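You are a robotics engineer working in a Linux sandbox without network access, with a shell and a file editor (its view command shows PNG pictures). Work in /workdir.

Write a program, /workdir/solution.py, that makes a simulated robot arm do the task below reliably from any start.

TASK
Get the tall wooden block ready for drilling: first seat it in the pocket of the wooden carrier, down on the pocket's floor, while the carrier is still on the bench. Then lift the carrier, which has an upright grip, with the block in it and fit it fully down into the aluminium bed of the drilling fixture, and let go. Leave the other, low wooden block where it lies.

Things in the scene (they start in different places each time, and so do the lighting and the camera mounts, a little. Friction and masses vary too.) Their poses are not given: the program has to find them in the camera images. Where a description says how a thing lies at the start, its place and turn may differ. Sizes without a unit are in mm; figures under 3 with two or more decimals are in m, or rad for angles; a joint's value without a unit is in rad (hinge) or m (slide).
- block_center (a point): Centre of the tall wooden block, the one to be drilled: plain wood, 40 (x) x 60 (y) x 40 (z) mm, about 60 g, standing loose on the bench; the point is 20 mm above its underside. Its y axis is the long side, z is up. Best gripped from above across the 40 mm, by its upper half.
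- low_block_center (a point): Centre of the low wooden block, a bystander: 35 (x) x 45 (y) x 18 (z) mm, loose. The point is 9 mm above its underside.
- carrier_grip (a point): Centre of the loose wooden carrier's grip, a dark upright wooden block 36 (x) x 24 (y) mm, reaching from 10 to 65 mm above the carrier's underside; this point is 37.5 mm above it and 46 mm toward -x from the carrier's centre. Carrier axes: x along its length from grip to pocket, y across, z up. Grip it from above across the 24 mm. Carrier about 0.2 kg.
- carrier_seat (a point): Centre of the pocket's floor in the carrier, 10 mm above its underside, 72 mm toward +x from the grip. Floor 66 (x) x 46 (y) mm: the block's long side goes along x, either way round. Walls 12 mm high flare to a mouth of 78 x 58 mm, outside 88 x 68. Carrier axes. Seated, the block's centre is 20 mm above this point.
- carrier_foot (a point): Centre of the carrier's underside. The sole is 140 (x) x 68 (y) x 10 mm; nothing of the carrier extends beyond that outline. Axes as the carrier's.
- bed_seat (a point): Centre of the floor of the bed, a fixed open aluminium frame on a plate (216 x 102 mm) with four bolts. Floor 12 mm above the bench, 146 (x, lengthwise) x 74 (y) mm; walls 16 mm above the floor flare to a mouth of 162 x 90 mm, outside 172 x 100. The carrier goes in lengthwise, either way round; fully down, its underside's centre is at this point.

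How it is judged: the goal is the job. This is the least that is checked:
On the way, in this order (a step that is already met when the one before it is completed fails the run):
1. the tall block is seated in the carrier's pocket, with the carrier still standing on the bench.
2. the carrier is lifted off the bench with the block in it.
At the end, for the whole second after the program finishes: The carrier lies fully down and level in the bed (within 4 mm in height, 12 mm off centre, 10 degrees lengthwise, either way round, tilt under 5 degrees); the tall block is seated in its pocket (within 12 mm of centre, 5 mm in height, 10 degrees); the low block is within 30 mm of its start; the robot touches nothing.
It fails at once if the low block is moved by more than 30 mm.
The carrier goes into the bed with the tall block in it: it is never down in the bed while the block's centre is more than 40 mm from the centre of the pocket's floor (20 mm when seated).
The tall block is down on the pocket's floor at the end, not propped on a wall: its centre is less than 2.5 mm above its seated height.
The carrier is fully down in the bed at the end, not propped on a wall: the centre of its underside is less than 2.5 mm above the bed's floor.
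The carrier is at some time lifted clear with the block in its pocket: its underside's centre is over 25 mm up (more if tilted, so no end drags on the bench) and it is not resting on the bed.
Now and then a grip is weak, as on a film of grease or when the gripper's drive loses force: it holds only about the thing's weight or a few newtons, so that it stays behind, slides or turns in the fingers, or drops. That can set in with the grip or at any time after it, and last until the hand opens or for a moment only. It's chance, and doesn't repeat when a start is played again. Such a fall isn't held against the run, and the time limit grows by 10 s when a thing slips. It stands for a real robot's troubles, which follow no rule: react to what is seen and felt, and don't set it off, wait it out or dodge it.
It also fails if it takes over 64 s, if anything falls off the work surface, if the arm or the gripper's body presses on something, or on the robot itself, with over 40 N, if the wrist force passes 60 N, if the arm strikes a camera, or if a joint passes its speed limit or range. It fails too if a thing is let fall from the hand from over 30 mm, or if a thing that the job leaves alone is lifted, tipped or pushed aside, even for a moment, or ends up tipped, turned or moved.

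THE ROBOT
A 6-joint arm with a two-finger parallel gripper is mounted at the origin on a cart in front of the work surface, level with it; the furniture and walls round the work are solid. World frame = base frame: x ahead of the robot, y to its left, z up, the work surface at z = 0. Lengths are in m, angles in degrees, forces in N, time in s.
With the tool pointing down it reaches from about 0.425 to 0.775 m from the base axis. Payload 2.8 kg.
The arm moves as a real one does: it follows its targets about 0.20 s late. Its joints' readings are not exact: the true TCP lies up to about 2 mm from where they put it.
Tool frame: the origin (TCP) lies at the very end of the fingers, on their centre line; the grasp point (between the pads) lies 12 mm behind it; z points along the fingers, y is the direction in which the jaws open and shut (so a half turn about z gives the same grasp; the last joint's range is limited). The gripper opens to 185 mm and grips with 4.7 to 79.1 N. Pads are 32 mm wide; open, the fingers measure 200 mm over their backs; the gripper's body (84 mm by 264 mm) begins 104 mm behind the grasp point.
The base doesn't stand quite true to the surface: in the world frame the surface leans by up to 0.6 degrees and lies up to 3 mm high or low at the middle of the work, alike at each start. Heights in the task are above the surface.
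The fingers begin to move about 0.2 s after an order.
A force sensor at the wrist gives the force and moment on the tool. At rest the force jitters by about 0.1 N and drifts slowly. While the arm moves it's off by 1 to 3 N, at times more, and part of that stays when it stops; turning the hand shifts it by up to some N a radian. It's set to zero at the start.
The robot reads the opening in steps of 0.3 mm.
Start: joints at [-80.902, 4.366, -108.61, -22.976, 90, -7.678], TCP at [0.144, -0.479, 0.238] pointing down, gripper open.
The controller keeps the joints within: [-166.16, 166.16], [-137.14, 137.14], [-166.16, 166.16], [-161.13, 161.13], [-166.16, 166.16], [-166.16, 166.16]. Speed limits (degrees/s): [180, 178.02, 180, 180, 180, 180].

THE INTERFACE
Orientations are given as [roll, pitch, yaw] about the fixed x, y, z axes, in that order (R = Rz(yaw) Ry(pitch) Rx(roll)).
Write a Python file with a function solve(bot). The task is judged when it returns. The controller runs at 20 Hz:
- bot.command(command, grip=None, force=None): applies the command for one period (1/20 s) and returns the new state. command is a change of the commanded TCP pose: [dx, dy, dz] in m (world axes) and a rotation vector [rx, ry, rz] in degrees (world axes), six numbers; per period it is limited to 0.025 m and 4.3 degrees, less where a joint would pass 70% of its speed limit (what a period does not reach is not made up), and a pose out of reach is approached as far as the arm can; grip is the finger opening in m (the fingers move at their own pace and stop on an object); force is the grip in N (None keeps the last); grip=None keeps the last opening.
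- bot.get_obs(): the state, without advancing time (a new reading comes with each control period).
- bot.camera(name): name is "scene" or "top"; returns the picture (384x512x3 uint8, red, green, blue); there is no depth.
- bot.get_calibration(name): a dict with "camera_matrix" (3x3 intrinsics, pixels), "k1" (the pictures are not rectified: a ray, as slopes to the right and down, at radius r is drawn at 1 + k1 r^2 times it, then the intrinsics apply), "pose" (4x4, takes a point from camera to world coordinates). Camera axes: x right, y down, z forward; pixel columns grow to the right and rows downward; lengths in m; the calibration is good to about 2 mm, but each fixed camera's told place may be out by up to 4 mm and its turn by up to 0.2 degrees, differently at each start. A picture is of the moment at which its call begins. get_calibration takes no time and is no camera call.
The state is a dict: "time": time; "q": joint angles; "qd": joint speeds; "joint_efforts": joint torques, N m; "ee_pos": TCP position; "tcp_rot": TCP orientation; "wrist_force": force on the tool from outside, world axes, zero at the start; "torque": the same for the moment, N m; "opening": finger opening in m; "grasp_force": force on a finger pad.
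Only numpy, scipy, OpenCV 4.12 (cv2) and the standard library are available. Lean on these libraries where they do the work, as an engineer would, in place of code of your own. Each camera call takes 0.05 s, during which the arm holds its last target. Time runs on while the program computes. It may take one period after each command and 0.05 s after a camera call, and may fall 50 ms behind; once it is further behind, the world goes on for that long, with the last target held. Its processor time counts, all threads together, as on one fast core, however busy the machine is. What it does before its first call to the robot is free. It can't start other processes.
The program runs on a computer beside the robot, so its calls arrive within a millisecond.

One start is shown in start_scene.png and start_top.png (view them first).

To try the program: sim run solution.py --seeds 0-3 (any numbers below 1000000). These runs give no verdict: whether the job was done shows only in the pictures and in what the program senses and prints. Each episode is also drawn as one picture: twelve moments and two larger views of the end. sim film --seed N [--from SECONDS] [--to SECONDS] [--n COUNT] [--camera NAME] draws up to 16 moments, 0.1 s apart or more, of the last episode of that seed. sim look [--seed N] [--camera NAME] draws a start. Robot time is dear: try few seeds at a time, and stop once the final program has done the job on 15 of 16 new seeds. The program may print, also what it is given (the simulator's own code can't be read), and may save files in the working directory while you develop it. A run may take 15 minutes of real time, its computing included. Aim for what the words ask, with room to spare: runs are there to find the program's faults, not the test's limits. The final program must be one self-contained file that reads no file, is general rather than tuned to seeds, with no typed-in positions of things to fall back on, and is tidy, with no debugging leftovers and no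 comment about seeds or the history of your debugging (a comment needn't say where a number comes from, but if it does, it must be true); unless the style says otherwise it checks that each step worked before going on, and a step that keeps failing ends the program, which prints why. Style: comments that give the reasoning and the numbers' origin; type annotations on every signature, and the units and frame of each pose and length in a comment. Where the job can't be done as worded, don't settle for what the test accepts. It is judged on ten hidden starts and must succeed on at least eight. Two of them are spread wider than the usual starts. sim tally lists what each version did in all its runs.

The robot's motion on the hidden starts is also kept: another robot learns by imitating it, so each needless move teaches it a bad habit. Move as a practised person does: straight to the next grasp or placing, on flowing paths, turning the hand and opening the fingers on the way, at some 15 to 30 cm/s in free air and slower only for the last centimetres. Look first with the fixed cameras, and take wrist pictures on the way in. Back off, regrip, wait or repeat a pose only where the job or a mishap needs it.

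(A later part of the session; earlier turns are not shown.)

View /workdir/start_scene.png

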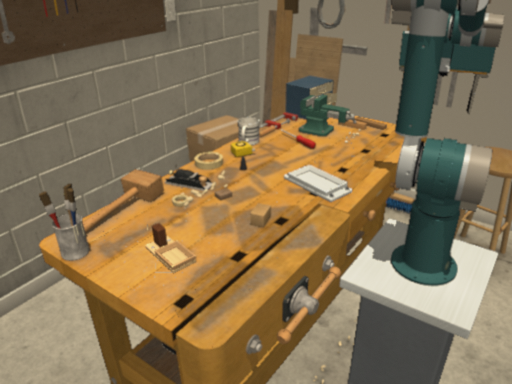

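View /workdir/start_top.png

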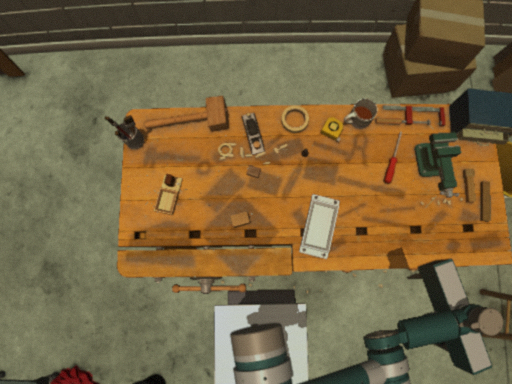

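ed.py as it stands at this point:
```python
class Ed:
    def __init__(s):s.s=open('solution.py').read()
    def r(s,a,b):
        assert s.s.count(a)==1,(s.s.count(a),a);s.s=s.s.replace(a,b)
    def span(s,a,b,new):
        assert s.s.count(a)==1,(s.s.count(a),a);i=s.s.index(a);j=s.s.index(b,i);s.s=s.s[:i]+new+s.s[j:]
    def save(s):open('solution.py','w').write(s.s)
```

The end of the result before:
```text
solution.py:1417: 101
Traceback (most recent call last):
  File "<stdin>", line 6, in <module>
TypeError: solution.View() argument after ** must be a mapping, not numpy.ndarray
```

```bash
cd /workdir && python3 - <<'E'
from ed import Ed
e=Ed()
e.r('"the carrier or the block is not to be seen, or lies so that it can\'t be used"','"the carrier or the block is not to be seen, or has fallen over"')
e.save()
E
python3 - <<'E'
import pickle,glob,numpy as np,solution as S
for f in sorted(glob.glob('data/run*.pkl')):
    d=pickle.load(open(f,'rb'))
    if len(d)>3:
        for v,b,c,k in d[3]:
            if not isinstance(v,dict):continue
            look=S.Look(S.View(**v));print(f,np.mean([look.best_poses(s,p[None],0.003)[0][0] for s,p in((S.CARRIER,c),(S.BLOCK,k))]).round(2))
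E
```

```text
data/run1.pkl 0.4
data/run10.pkl 0.39
data/run11.pkl 0.48
data/run12.pkl 0.47
data/run14.pkl 0.46
data/run15.pkl 0.48
data/run16.pkl 0.41
data/run17.pkl 0.47
data/run19.pkl 0.48
data/run20.pkl 0.44
data/run21.pkl 0.48
data/run22.pkl 0.42
data/run23.pkl 0.38
data/run3.pkl 0.32
data/run5.pkl 0.47
data/run6.pkl 0.47
data/run7.pkl 0.45
data/run8.pkl 0.36
data/run9.pkl 0.51
```

```bash
cd /workdir && md5sum solution.py && sim run solution.py --seeds 100-103
```

```text
a863eda20a376bacf97b562211457b52  solution.py
seed 100: ran (15.64 s, 0.44 s of it while the program computed)
  peaks (forces smoothed over 0.04 s; joint_speed as a share of its limit): {'wrist_N': 4.99, 'joint_speed': 0.52}
  printed:
    done: the block is seated in the carrier, and the carrier is down in the bed
seed 101: ran (21.26 s, 0.51 s of it while the program computed)
  peaks (forces smoothed over 0.04 s; joint_speed as a share of its limit): {'wrist_N': 6.07, 'joint_speed': 0.29}
  printed:
    5.4 s: the thing slid out of the fingers
    done: the block is seated in the carrier, and the carrier is down in the bed
seed 102: ran (16.6 s, 0.6 s of it while the program computed)
  peaks (forces smoothed over 0.04 s; joint_speed as a share of its limit): {'wrist_N': 6.11, 'joint_speed': 0.25}
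  printed:
    done: the block is seated in the carrier, and the carrier is down in the bed
seed 103: ran (15.03 s, 0.63 s of it while the program computed)
  peaks (forces smoothed over 0.04 s; joint_speed as a share of its limit): {'wrist_N': 7.46, 'joint_speed': 0.27}
  printed:
    done: the block is seated in the carrier, and the carrier is down in the bed
seed 100 drawn, picture: /workdir/pics/film_95_100.png
seed 101 drawn, picture: /workdir/pics/film_95_101.png
seed 102 drawn, picture: /workdir/pics/film_95_102.png
seed 103 drawn, picture: /workdir/pics/film_95_103.png
4 run
```

View /workdir/pics/film_95_100.png

View /workdir/pics/film_95_101.png

View /workdir/pics/film_95_102.png

View /workdir/pics/film_95_103.png

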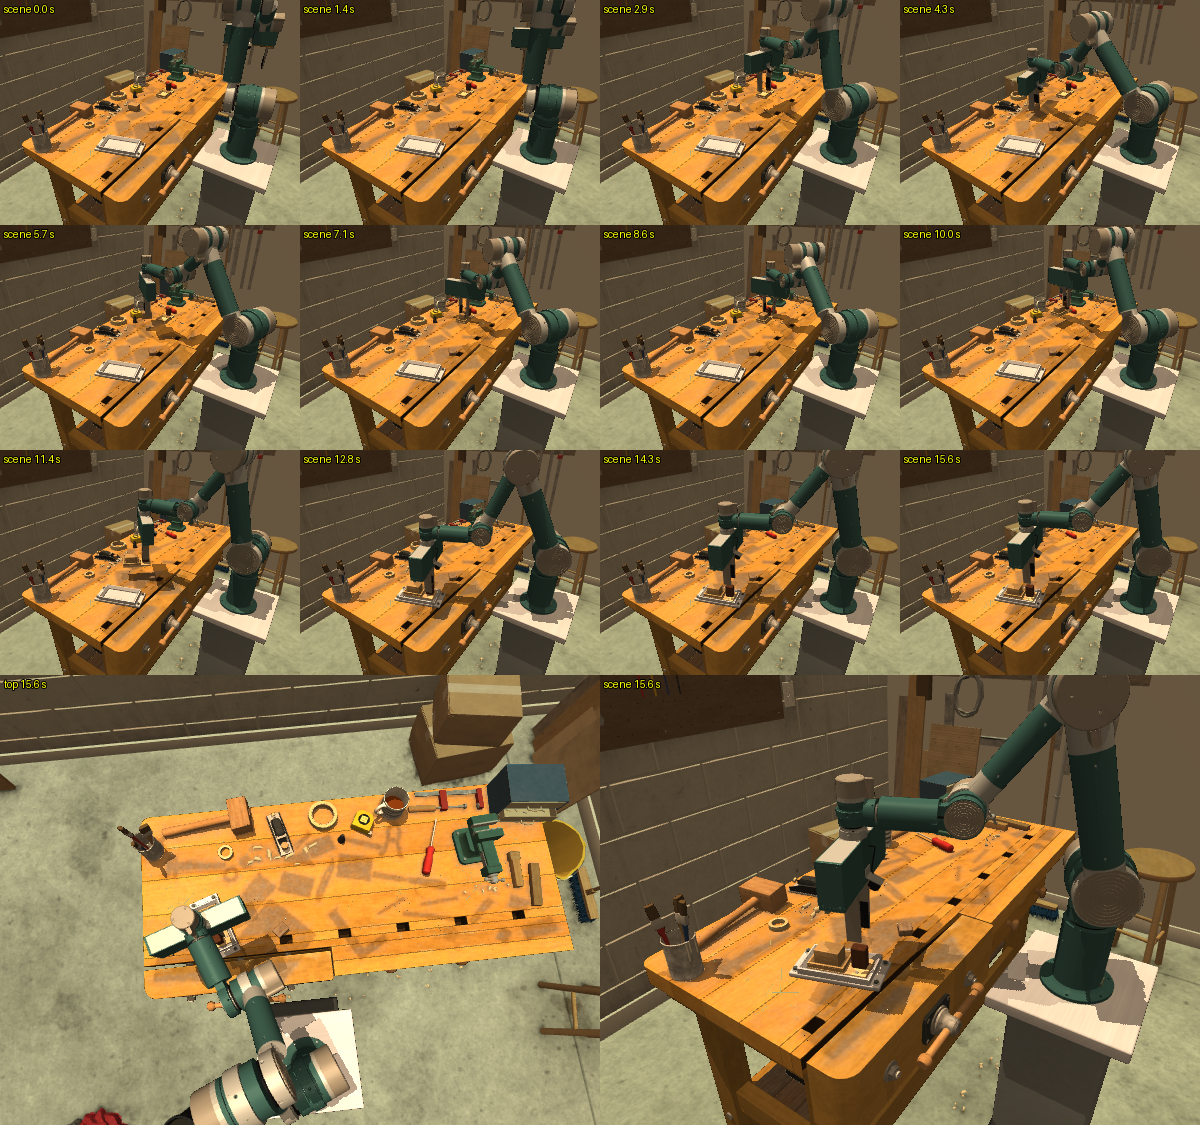

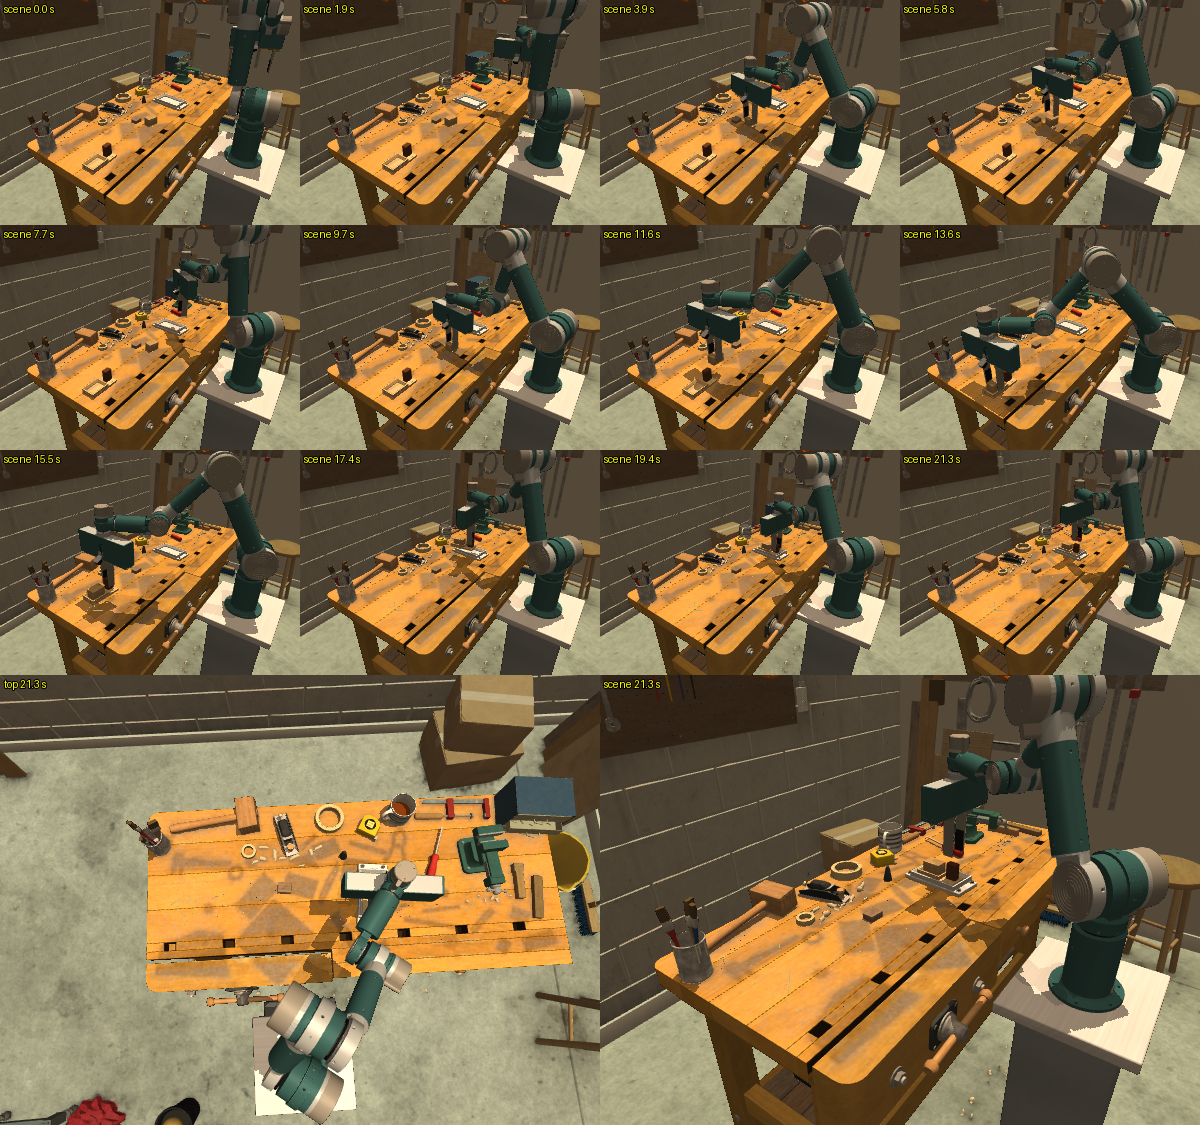

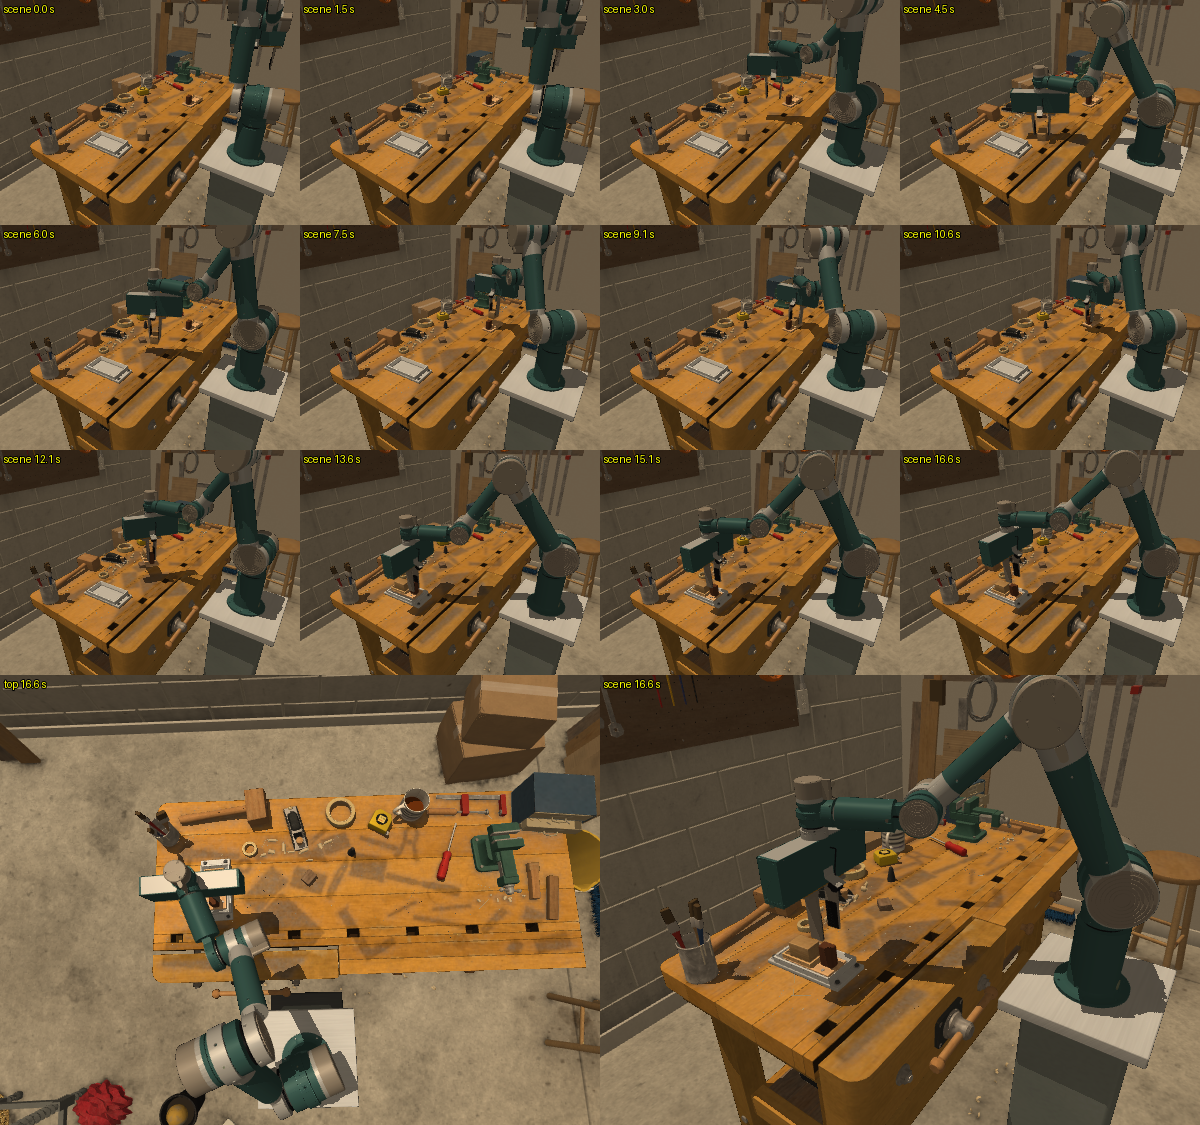

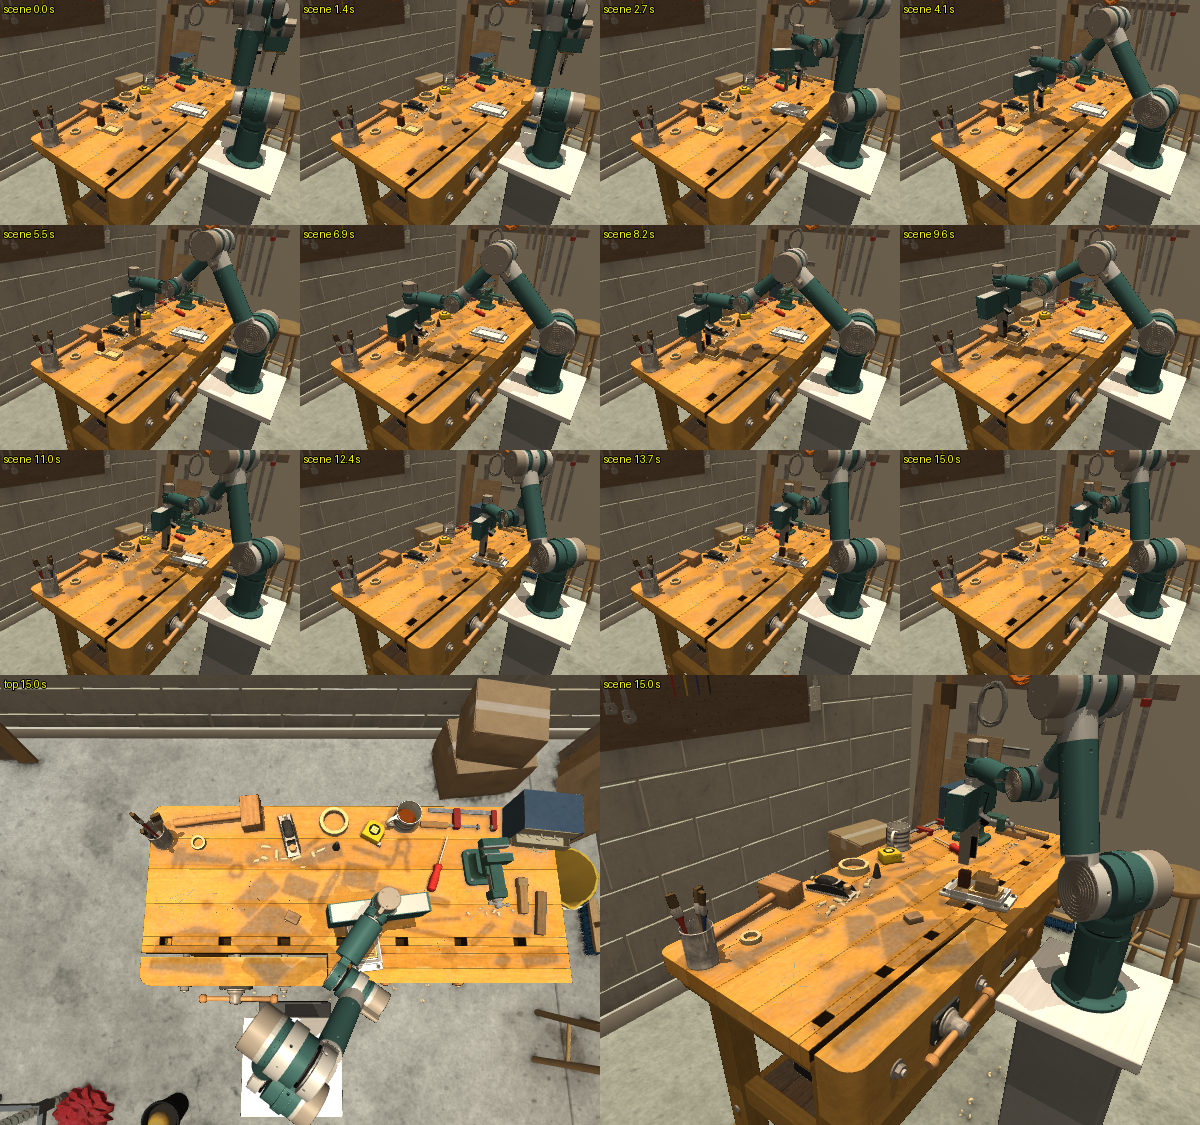

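```bash
cd /workdir && sim run solution.py --seeds 104-109; cat > ends.py <<'E'
import sys,glob,cv2,numpy as np
ims=[]
for s in sys.argv[1:]:
    f=max(glob.glob(f'pics/film_*_{s}.png'),key=lambda f:int(f.split('_')[1]));im=cv2.imread(f)[675:,600:][130:370,30:480]
    im=cv2.resize(im,None,fx=1.8,fy=1.8,interpolation=cv2.INTER_CUBIC);cv2.putText(im,s,(5,25),0,0.8,(255,255,255),2);ims.append(im)
if len(ims)%2:ims.append(ims[0]*0)
cv2.imwrite('pics/ends.png',np.vstack([np.hstack(ims[i:i+2]) for i in range(0,len(ims),2)]))
E
python3 ends.py 104 105 106 107 108 109
```

```text
seed 104: ran (15.43 s, 0.48 s of it while the program computed)
  peaks (forces smoothed over 0.04 s; joint_speed as a share of its limit): {'wrist_N': 4.62, 'joint_speed': 0.47}
  printed:
    done: the block is seated in the carrier, and the carrier is down in the bed
seed 105: ran (15.01 s, 0.61 s of it while the program computed)
  peaks (forces smoothed over 0.04 s; joint_speed as a share of its limit): {'wrist_N': 6.24, 'joint_speed': 0.3}
  printed:
    done: the block is seated in the carrier, and the carrier is down in the bed
seed 106: ran (15.37 s, 0.47 s of it while the program computed)
  peaks (forces smoothed over 0.04 s; joint_speed as a share of its limit): {'wrist_N': 6.81, 'joint_speed': 0.33}
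  printed:
    done: the block is seated in the carrier, and the carrier is down in the bed
seed 107: ran (15.69 s, 0.49 s of it while the program computed)
  peaks (forces smoothed over 0.04 s; joint_speed as a share of its limit): {'wrist_N': 7.46, 'joint_speed': 0.52}
  printed:
    done: the block is seated in the carrier, and the carrier is down in the bed
seed 108: ran (14.84 s, 0.39 s of it while the program computed)
  peaks (forces smoothed over 0.04 s; joint_speed as a share of its limit): {'wrist_N': 8.35, 'joint_speed': 0.56}
  printed:
    done: the block is seated in the carrier, and the carrier is down in the bed
seed 109: ran (15.12 s, 0.52 s of it while the program computed)
  peaks (forces smoothed over 0.04 s; joint_speed as a share of its limit): {'wrist_N': 8.16, 'joint_speed': 0.44}
  printed:
    done: the block is seated in the carrier, and the carrier is down in the bed
seed 104 drawn, picture: /workdir/pics/film_101_104.png
seed 105 drawn, picture: /workdir/pics/film_101_105.png
seed 106 drawn, picture: /workdir/pics/film_101_106.png
seed 107 drawn, picture: /workdir/pics/film_101_107.png
seed 108 drawn, picture: /workdir/pics/film_101_108.png
seed 109 drawn, picture: /workdir/pics/film_101_109.png
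6 run
```

View /workdir/pics/ends.png

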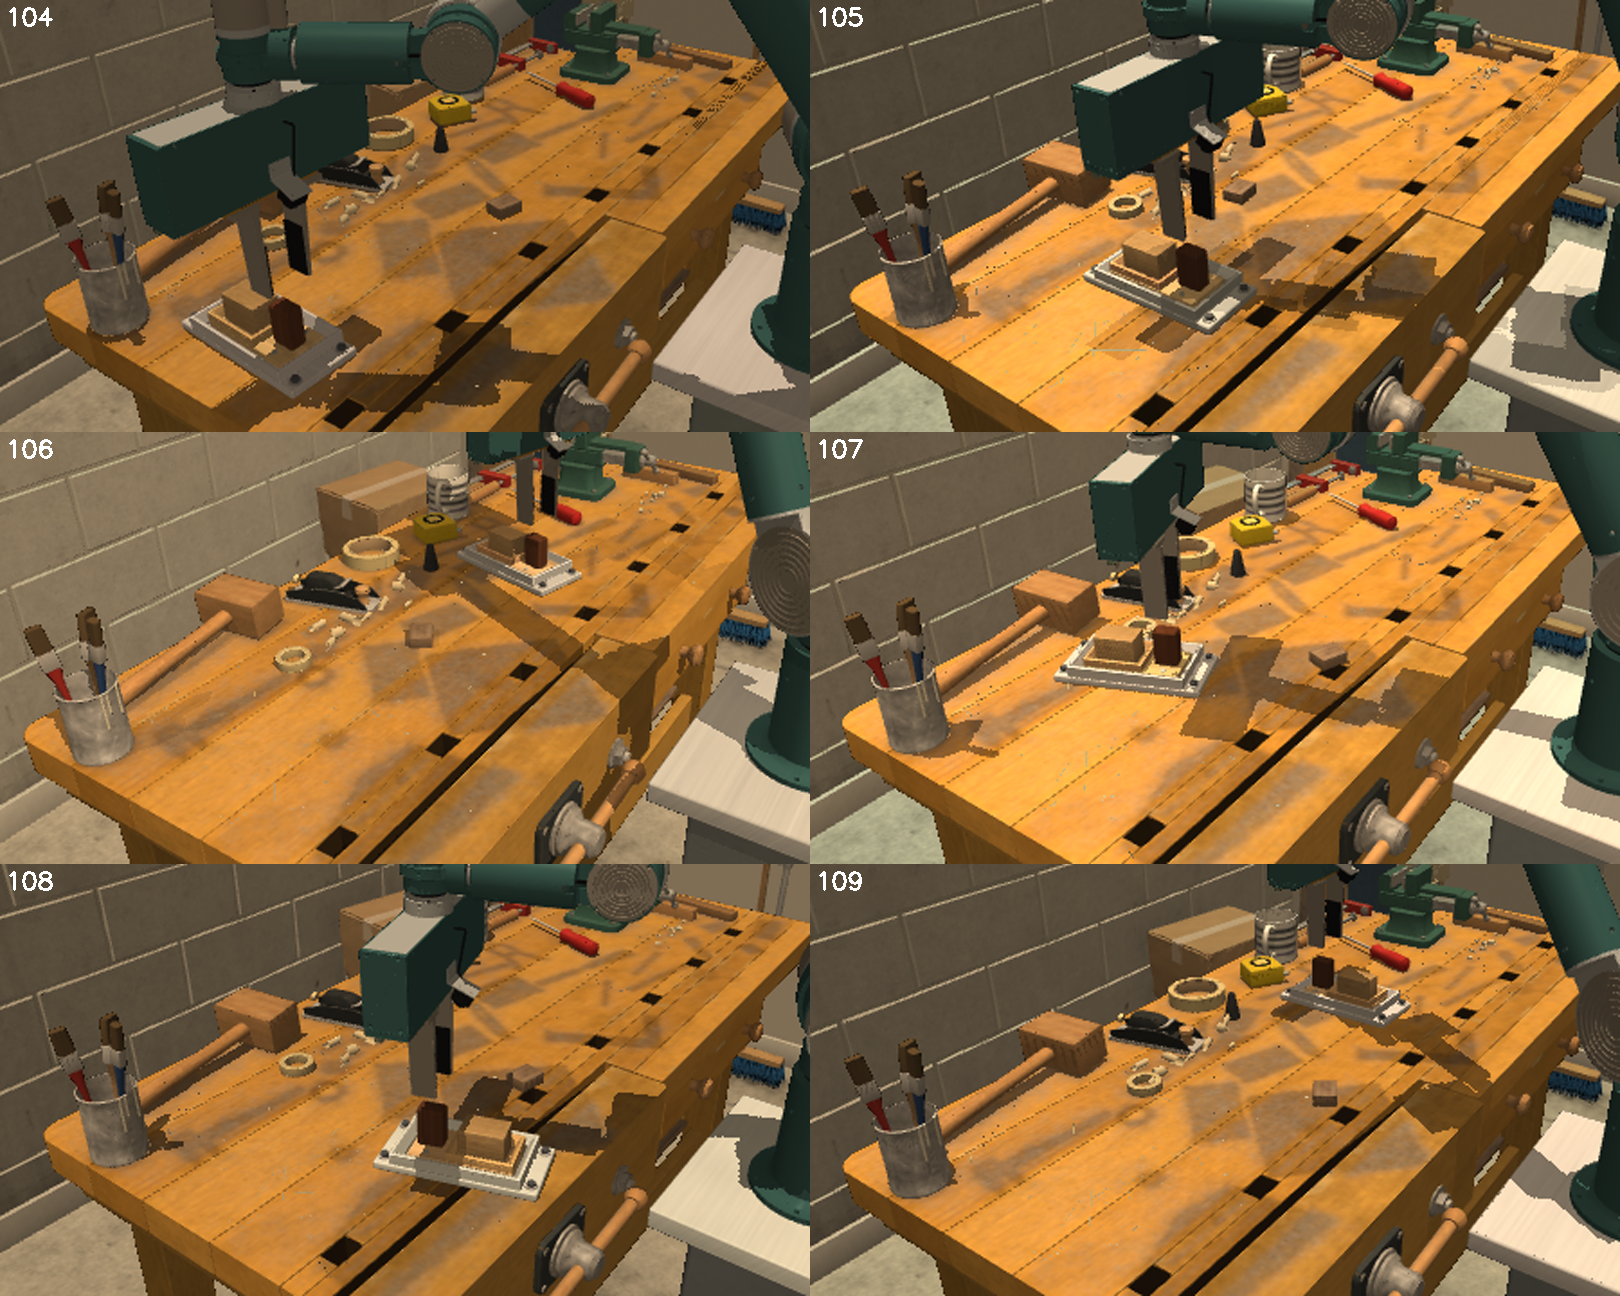

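```bash
cd /workdir && sim run solution.py --seeds 110-115; python3 ends.py 110 111 112 113 114 115; sim tally | tail -4; md5sum solution.py
```

View /workdir/pics/ends.png

```text
seed 110: ran (15.26 s, 0.46 s of it while the program computed)
  peaks (forces smoothed over 0.04 s; joint_speed as a share of its limit): {'wrist_N': 16.11, 'joint_speed': 0.37}
  printed:
    done: the block is seated in the carrier, and the carrier is down in the bed
seed 111: ran (15.52 s, 0.77 s of it while the program computed)
  peaks (forces smoothed over 0.04 s; joint_speed as a share of its limit): {'wrist_N': 6.89, 'joint_speed': 0.57}
  printed:
    done: the block is seated in the carrier, and the carrier is down in the bed
seed 112: ran (14.93 s, 0.38 s of it while the program computed)
  peaks (forces smoothed over 0.04 s; joint_speed as a share of its limit): {'wrist_N': 6.89, 'joint_speed': 0.5}
  printed:
    done: the block is seated in the carrier, and the carrier is down in the bed
seed 113: ran (25.25 s, 2.7 s of it while the program computed)
  peaks (forces smoothed over 0.04 s; joint_speed as a share of its limit): {'wrist_N': 7.3, 'joint_speed': 0.21}
  printed:
    5.2 s: the thing slid out of the fingers
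    19.4 s: the carrier was not felt to reach the floor
    done: the block is seated in the carrier, and the carrier is down in the bed
seed 114: ran (16.66 s, 0.51 s of it while the program computed)
  peaks (forces smoothed over 0.04 s; joint_speed as a share of its limit): {'wrist_N': 11.83, 'joint_speed': 0.42}
  printed:
    12.6 s: the grip on the carrier weakened, so it may not lie as it was felt to
    done: the block is seated in the carrier, and the carrier is down in the bed
seed 115: ran (14.53 s, 0.33 s of it while the program computed)
  peaks (forces smoothed over 0.04 s; joint_speed as a share of its limit): {'wrist_N': 9.05, 'joint_speed': 0.33}
  printed:
    done: the block is seated in the carrier, and the carrier is down in the bed
seed 110 drawn, picture: /workdir/pics/film_107_110.png
seed 111 drawn, picture: /workdir/pics/film_107_111.png
seed 112 drawn, picture: /workdir/pics/film_107_112.png
seed 113 drawn, picture: /workdir/pics/film_107_113.png
seed 114 drawn, picture: /workdir/pics/film_107_114.png
seed 115 drawn, picture: /workdir/pics/film_107_115.png
6 run
version 19, dbg22.py: 1 runs, on seeds 22; peak wrist force 7 N, highest fall 1 mm, largest shift of a thing to be left alone 0 mm
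version 20, dbg23.py: 1 runs, on seeds 23; peak wrist force 6 N, highest fall 32 mm, largest shift of a thing to be left alone 0 mm
version 21, dbg.py: 3 runs, on seeds 17,21,23; peak wrist force 8 N, highest fall 1 mm, largest shift of a thing to be left alone 0 mm
version 22, solution.py as it stands: 16 runs, on seeds 100-115; peak wrist force 16 N, highest fall 3 mm, largest shift of a thing to be left alone 0 mm
a863eda20a376bacf97b562211457b52  solution.py
```

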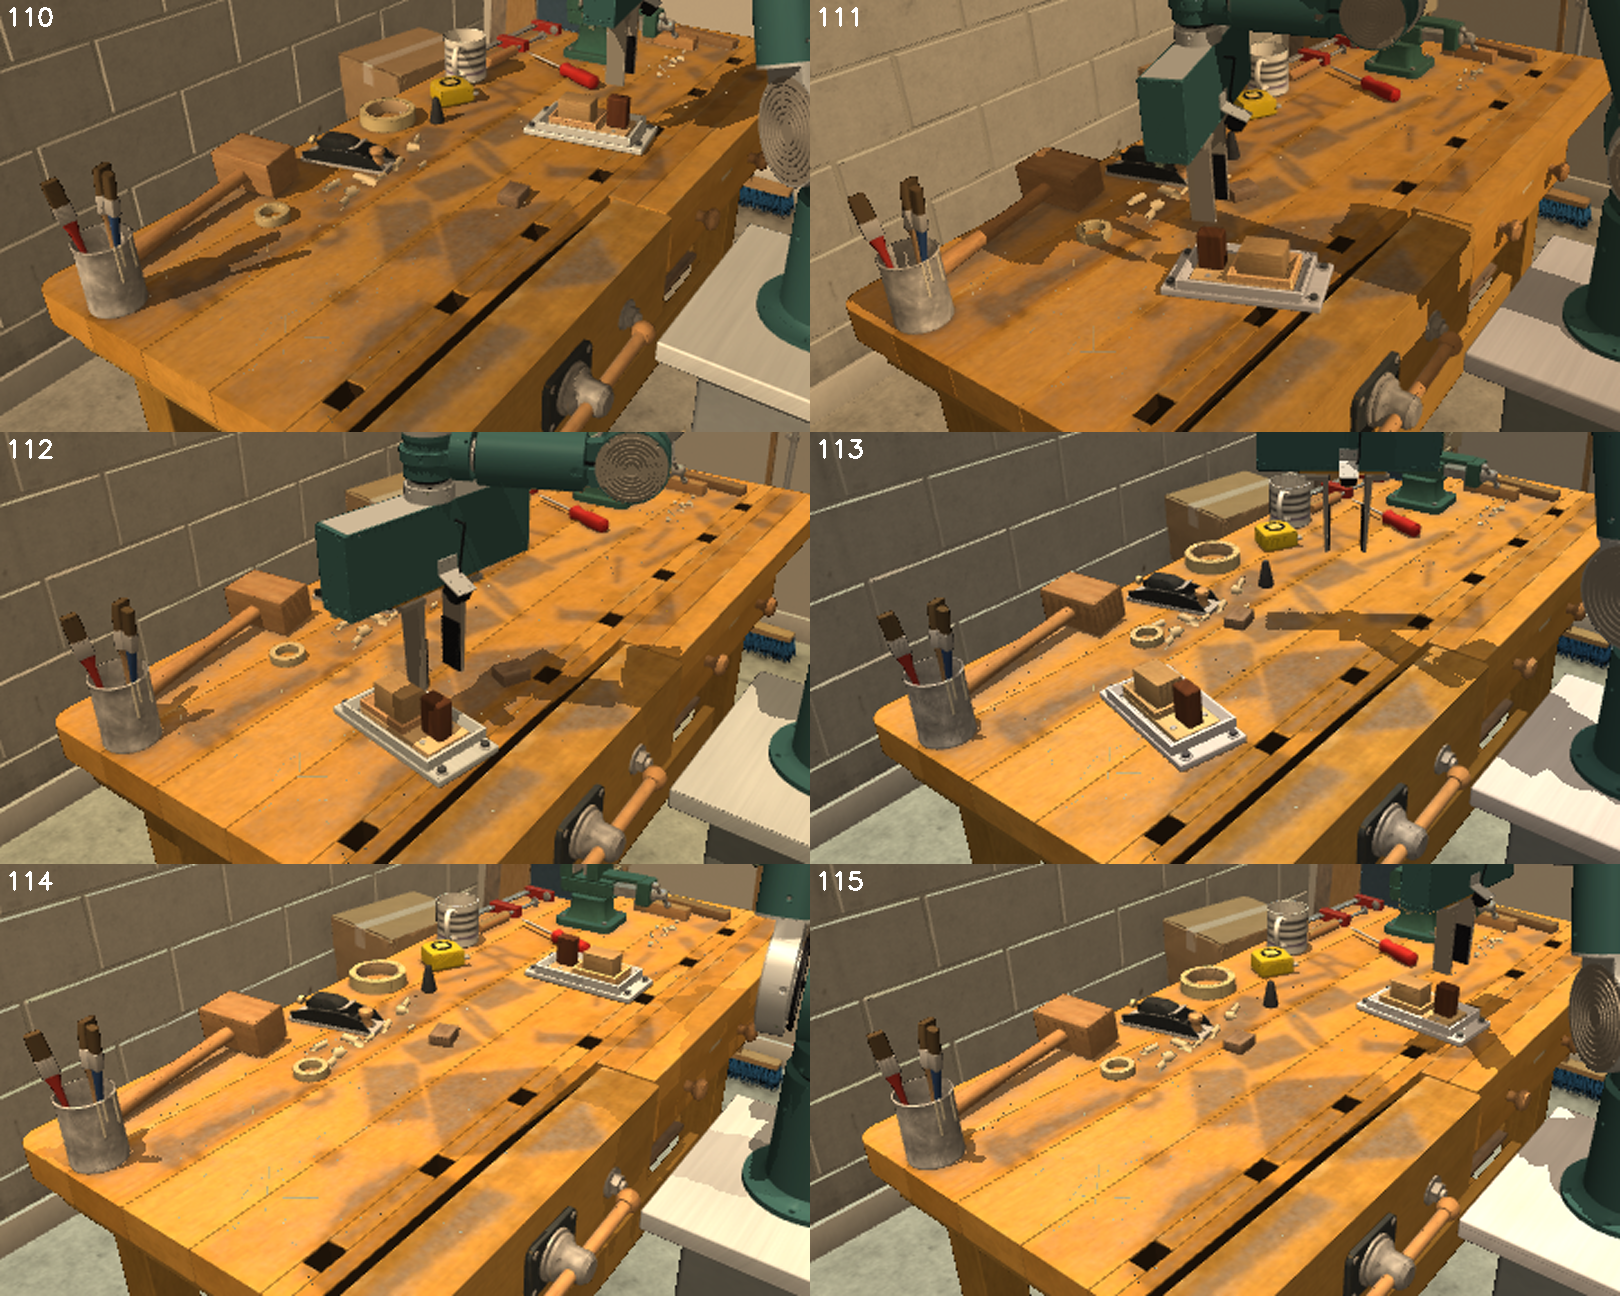

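```bash
cd /workdir && sim film --seed 113 --from 16 --to 20.5 --n 12 --camera scene
```

```text
picture: /workdir/pics/part_1_113.png
```

View /workdir/pics/part_1_113.png

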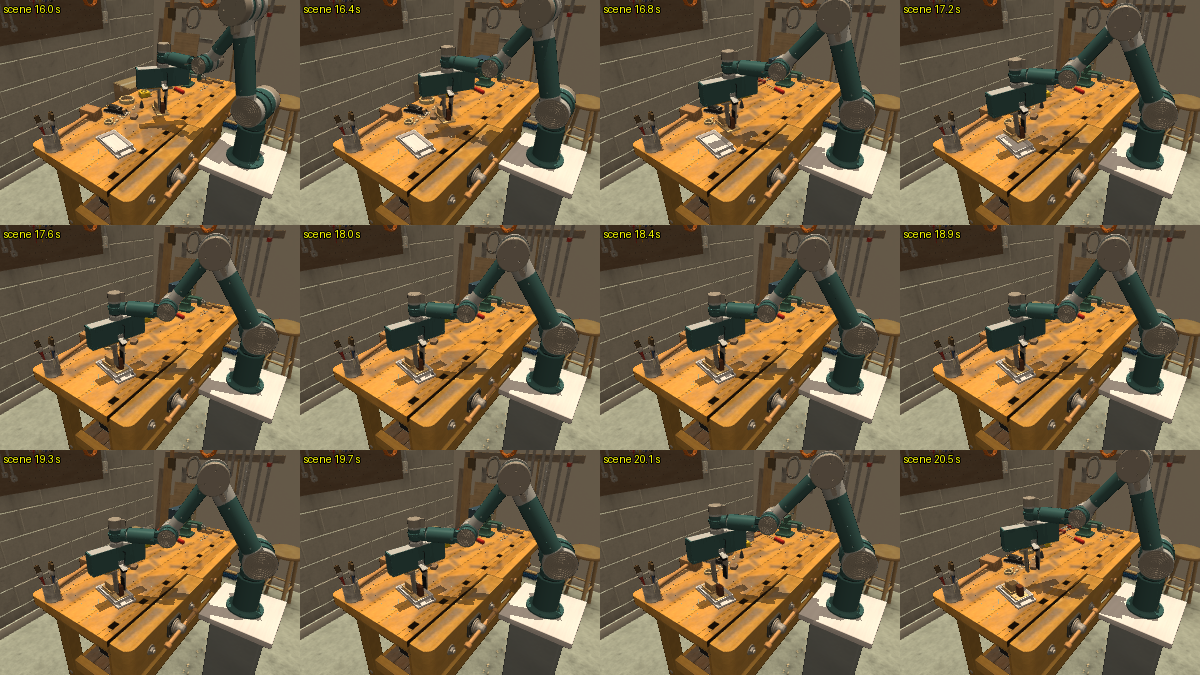

